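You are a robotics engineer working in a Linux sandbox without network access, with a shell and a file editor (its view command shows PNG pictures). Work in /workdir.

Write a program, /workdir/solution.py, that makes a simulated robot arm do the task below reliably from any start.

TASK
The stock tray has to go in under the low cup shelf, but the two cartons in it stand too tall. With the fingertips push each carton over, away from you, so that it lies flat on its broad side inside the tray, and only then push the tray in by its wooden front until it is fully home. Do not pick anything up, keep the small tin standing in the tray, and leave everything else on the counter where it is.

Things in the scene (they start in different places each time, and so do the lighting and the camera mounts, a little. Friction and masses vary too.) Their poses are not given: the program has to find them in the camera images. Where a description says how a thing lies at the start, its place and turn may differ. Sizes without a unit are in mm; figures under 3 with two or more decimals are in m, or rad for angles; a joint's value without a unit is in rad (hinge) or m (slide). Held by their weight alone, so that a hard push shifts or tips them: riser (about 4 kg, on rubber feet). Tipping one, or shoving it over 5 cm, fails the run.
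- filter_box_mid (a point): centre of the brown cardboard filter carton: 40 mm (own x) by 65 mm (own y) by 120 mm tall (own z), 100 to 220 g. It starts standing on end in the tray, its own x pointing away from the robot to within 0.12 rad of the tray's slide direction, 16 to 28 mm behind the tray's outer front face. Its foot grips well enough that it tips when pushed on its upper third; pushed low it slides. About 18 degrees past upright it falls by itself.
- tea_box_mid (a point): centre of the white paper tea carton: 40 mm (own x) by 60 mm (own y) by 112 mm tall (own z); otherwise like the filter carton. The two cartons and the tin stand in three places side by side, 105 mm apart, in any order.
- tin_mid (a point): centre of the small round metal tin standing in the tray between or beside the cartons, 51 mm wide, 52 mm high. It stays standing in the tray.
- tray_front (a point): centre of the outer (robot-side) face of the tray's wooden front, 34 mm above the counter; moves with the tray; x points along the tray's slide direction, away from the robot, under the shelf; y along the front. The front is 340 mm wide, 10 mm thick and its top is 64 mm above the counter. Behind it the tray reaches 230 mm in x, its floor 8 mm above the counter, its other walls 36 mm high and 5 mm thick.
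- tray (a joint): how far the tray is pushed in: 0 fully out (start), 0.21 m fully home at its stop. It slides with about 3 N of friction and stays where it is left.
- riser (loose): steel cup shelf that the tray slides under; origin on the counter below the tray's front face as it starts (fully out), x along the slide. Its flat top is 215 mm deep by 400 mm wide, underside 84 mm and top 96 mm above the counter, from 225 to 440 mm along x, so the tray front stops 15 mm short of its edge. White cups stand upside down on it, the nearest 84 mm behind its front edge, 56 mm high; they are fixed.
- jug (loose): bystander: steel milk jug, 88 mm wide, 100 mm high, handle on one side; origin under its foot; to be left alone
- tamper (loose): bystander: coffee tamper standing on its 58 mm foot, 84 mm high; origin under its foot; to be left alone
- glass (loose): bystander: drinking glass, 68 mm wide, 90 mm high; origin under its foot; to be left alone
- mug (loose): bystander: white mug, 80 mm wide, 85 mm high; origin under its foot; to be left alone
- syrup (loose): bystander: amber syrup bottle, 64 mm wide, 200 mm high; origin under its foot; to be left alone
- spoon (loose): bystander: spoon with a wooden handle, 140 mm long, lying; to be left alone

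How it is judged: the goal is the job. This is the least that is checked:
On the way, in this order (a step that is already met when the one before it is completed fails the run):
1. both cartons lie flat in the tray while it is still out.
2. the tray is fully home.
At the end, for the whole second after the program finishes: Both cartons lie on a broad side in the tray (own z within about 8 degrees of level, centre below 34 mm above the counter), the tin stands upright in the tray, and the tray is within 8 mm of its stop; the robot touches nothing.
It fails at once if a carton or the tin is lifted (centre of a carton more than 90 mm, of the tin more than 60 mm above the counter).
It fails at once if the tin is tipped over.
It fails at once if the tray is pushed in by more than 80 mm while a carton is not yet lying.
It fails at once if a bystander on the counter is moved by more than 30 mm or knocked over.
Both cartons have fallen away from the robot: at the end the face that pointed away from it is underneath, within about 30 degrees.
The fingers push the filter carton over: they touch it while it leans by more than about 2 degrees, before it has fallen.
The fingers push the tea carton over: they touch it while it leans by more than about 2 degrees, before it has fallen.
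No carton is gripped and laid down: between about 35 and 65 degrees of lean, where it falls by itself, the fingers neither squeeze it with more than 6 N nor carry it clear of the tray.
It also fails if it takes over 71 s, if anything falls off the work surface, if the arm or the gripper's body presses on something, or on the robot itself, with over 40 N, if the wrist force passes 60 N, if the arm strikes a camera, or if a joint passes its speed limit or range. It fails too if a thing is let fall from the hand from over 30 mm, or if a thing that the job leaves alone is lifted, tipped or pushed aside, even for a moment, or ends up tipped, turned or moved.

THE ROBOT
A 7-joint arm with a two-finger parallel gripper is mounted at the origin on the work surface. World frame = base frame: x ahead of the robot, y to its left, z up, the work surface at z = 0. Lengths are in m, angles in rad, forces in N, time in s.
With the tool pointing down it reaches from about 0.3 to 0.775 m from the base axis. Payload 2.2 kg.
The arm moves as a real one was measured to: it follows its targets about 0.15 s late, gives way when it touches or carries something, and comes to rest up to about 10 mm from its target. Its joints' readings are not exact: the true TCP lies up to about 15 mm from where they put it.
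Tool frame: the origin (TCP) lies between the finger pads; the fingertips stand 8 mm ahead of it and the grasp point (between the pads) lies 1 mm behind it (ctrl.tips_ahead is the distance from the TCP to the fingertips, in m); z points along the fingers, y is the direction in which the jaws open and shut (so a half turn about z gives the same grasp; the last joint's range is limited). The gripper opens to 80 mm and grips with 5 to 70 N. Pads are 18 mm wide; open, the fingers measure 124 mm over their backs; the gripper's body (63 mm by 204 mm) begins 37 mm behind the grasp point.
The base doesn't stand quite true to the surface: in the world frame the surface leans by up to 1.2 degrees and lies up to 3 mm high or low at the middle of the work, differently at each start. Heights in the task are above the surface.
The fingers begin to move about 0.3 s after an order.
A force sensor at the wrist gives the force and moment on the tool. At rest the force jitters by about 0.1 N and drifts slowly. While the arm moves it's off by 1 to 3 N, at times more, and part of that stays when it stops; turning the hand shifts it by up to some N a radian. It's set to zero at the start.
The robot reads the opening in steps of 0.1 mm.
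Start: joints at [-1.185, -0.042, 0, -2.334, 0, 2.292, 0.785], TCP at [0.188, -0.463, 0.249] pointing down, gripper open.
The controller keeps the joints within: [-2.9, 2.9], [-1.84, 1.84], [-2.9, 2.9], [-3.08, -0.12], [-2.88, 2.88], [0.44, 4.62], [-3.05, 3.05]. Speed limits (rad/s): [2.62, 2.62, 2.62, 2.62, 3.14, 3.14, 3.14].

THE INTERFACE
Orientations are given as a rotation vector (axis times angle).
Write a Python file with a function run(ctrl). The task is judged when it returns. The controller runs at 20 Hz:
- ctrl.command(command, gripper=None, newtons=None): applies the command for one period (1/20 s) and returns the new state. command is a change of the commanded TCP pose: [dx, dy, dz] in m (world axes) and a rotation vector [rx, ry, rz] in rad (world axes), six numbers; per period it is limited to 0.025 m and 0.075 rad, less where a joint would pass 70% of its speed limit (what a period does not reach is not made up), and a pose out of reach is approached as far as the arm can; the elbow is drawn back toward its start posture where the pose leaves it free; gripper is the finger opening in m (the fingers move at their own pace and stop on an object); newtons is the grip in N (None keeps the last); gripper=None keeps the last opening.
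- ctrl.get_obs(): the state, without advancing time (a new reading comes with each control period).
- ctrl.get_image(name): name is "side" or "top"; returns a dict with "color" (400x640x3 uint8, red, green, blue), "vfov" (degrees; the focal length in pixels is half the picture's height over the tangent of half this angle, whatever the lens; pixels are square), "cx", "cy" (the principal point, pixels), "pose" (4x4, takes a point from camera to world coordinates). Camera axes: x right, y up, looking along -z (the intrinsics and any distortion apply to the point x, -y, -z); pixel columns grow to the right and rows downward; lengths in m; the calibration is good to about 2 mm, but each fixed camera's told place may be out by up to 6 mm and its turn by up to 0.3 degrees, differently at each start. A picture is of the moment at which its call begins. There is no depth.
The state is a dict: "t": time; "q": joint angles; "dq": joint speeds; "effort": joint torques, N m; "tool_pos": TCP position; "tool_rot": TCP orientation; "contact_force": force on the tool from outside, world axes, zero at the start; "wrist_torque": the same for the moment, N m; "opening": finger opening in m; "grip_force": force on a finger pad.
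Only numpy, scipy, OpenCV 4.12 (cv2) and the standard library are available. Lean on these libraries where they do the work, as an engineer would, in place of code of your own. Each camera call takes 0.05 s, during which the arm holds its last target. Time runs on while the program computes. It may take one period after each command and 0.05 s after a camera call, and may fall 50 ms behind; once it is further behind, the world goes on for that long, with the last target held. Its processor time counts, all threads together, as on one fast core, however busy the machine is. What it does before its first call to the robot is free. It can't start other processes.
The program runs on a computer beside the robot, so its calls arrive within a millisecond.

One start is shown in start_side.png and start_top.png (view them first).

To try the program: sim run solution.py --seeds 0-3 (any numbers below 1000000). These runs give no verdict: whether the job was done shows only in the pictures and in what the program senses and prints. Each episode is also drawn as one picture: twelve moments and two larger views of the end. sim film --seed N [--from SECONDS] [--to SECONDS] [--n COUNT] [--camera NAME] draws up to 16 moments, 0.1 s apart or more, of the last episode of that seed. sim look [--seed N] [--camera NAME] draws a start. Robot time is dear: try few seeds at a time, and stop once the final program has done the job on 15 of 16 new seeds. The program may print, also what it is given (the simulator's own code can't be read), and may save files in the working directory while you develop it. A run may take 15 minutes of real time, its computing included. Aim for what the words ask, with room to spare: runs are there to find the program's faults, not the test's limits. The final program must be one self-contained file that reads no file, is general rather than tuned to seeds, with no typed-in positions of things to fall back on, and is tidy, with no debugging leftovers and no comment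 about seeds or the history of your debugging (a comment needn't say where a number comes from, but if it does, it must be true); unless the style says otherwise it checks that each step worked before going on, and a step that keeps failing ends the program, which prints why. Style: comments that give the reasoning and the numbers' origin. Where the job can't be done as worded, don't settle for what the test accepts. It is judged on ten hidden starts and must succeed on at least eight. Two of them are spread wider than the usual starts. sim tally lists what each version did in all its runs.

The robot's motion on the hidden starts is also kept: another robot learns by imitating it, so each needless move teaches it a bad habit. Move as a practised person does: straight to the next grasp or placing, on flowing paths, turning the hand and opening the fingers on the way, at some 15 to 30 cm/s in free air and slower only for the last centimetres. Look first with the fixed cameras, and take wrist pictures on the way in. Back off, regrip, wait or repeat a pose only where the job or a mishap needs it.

View /workdir/start_side.png

View /workdir/start_top.png

```bash
cd /workdir; ls -la; sim --help; sim run --help; sim look --help; sim film --help; python3 -V; nproc
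```

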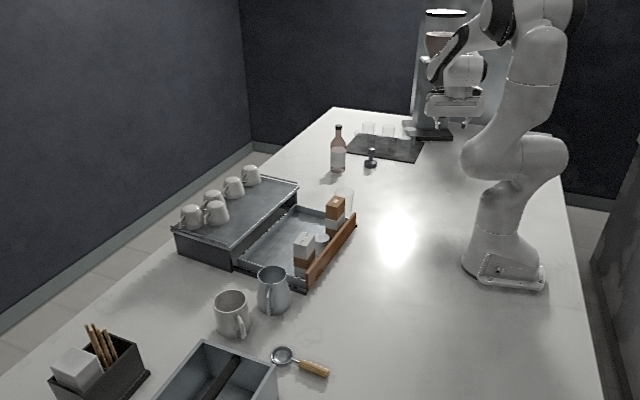

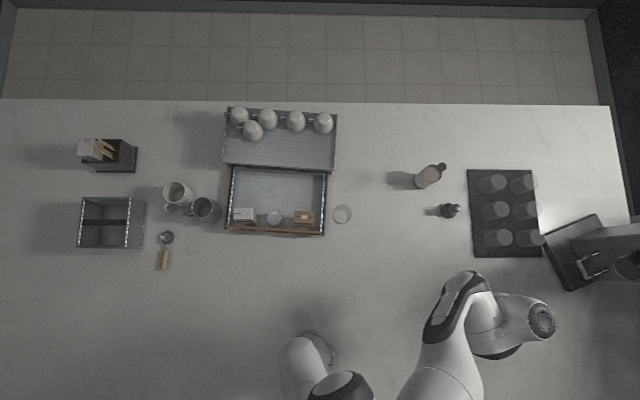

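```text
total 664
drwxr-xr-x  3 agent agent   4096 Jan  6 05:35 .
drwxr-xr-x 23 root  root    4096 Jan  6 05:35 ..
drwxr-xr-x  2 agent agent   4096 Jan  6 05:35 pics
-rw-r--r--  1 agent agent 340959 Jan  1  1970 start_side.png
-rw-r--r--  1 agent agent 320836 Jan  1  1970 start_top.png
usage: sim [-h] {run,look,film,tally} ...

positional arguments:
  {run,look,film,tally}

options:
  -h, --help            show this help message and exit
usage: sim run [-h] [--seeds SEEDS] [--film] program

positional arguments:
  program

options:
  -h, --help     show this help message and exit
  --seeds SEEDS
  --film
usage: sim look [-h] [--seed SEED] [--camera CAMERA]

options:
  -h, --help       show this help message and exit
  --seed SEED
  --camera CAMERA
usage: sim film [-h] [--seed SEED] [--from START] [--to STOP] [--n N]
                [--camera CAMERA]

options:
  -h, --help       show this help message and exit
  --seed SEED
  --from START
  --to STOP
  --n N
  --camera CAMERA
Python 3.13.15
4
```

```bash
cd /workdir; mkdir -p data; cat > cap.py <<'E'
import numpy as np, pickle, time, os
def run(ctrl):
    d={n:ctrl.get_image(n) for n in ("side","top")}
    d['top2']=ctrl.get_image('top')
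    d['obs']=ctrl.get_obs()
    k=len(os.listdir('data'))
    pickle.dump(d,open('data/c_%d.pkl'%int(abs(d['top']['pose'][0,3])*1e7),'wb'))
    print(int(abs(d['top']['pose'][0,3])*1e7))
    for n in ("side","top"):
        print({k:v for k,v in d[n].items() if k!='color'})
    print(d['obs'], ctrl.tips_ahead, [a for a in dir(ctrl) if a[0]!='_'])
E
sim run cap.py --seeds 0-1; ls pics data; sim look --seed 2; ls pics
```

```text
seed 0: ran (1.45 s)
  peaks (forces smoothed over 0.04 s; joint_speed as a share of its limit): {'wrist_N': 0.05, 'joint_speed': 0.0}
  printed:
    2934845
    {'vfov': 52.13171298001997, 'cx': 321.83019759744894, 'cy': 207.43260782259415, 'pose': array([[-0.91897988,  0.20512578, -0.33674827,  0.09092792],
           [-0.39421541, -0.49611108,  0.77360714,  1.00892809],
           [-0.00837778,  0.84368075,  0.53677984,  0.77819183],
           [ 0.        ,  0.        ,  0.        ,  1.        ]])}
    {'vfov': 63.63771021119728, 'cx': 314.03972797398507, 'cy': 202.5817582320425, 'pose': array([[ 0.02241984,  0.97809418, -0.20695198,  0.29348457],
           [-0.99972031,  0.02037522, -0.0120061 , -0.02727298],
           [-0.00752641,  0.20716327,  0.97827743,  1.20334843],
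           [ 0.        ,  0.        ,  0.        ,  1.        ]])}
    {'t': 0.15, 'q': array([-1.18510805e+00, -4.23311940e-02,  1.65432749e-04, -2.33627019e+00,
           -7.26576699e-06,  2.29239461e+00,  7.85416917e-01]), 'dq': array([-0.00104707,  0.00032256,  0.00020853, -0.00017579,  0.00135065,
            0.00157217, -0.00067434]), 'effort': array([-1.12994518e-01, -2.67988606e+01, -1.61897441e-01,  2.11925084e+01,
            4.65441946e-01,  2.38901398e+00,  2.37720561e-02]), 'tool_pos': array([ 0.18787924, -0.46251409,  0.24861552]), 'tool_rot': array([-2.60542890e+00,  1.75384937e+00,  2.02283257e-03]), 'contact_force': array([-0.00587367,  0.06915286, -0.09916646]), 'wrist_torque': array([-0.00010614, -0.00651318, -0.00241601]), 'grip_force': 0.0, 'opening': 0.08054599999999999} 0.008 ['MotionError', 'command', 'get_image', 'get_obs', 'tips_ahead']
seed 1: ran (1.45 s)
  peaks (forces smoothed over 0.04 s; joint_speed as a share of its limit): {'wrist_N': 0.04, 'joint_speed': 0.0}
  printed:
    3120365
    {'vfov': 52.13171298001997, 'cx': 321.83019759744894, 'cy': 207.43260782259415, 'pose': array([[-0.92804463,  0.20758253, -0.30926148,  0.11976509],
           [-0.37220872, -0.4858159 ,  0.79084991,  1.01579603],
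           [ 0.01392248,  0.84905383,  0.52812287,  0.76553319],
           [ 0.        ,  0.        ,  0.        ,  1.        ]])}
    {'vfov': 63.63771021119728, 'cx': 314.03972797398507, 'cy': 202.5817582320425, 'pose': array([[-0.11748466,  0.9732981 , -0.19720082,  0.31203659],
           [-0.99307328, -0.11480917,  0.02498638,  0.00809519],
           [ 0.00167873,  0.19877038,  0.98004465,  1.18631679],
           [ 0.        ,  0.        ,  0.        ,  1.        ]])}
    {'t': 0.15, 'q': array([-1.18510215e+00, -4.23313044e-02,  9.78629631e-05, -2.33627008e+00,
           -2.56008291e-05,  2.29237322e+00,  7.85400542e-01]), 'dq': array([-0.00021659, -0.00100349, -0.00066175,  0.00046127, -0.00102622,
           -0.00038965,  0.00077327]), 'effort': array([  0.43464013, -26.90715503,   0.4163738 ,  21.11659551,
             0.46706322,   2.37847292,   0.03608166]), 'tool_pos': array([ 0.18784758, -0.46252213,  0.24861375]), 'tool_rot': array([-2.60539750e+00,  1.75389090e+00,  2.05991083e-03]), 'contact_force': array([0.02748217, 0.04670007, 0.0280911 ]), 'wrist_torque': array([-0.00218802,  0.00521979, -0.00868418]), 'grip_force': 0.0, 'opening': 0.08054599999999999} 0.008 ['MotionError', 'command', 'get_image', 'get_obs', 'tips_ahead']
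2 run
data:
c_2934845.pkl
c_3120365.pkl

pics:
picture: /workdir/pics/look_1.png
look_1.png
```

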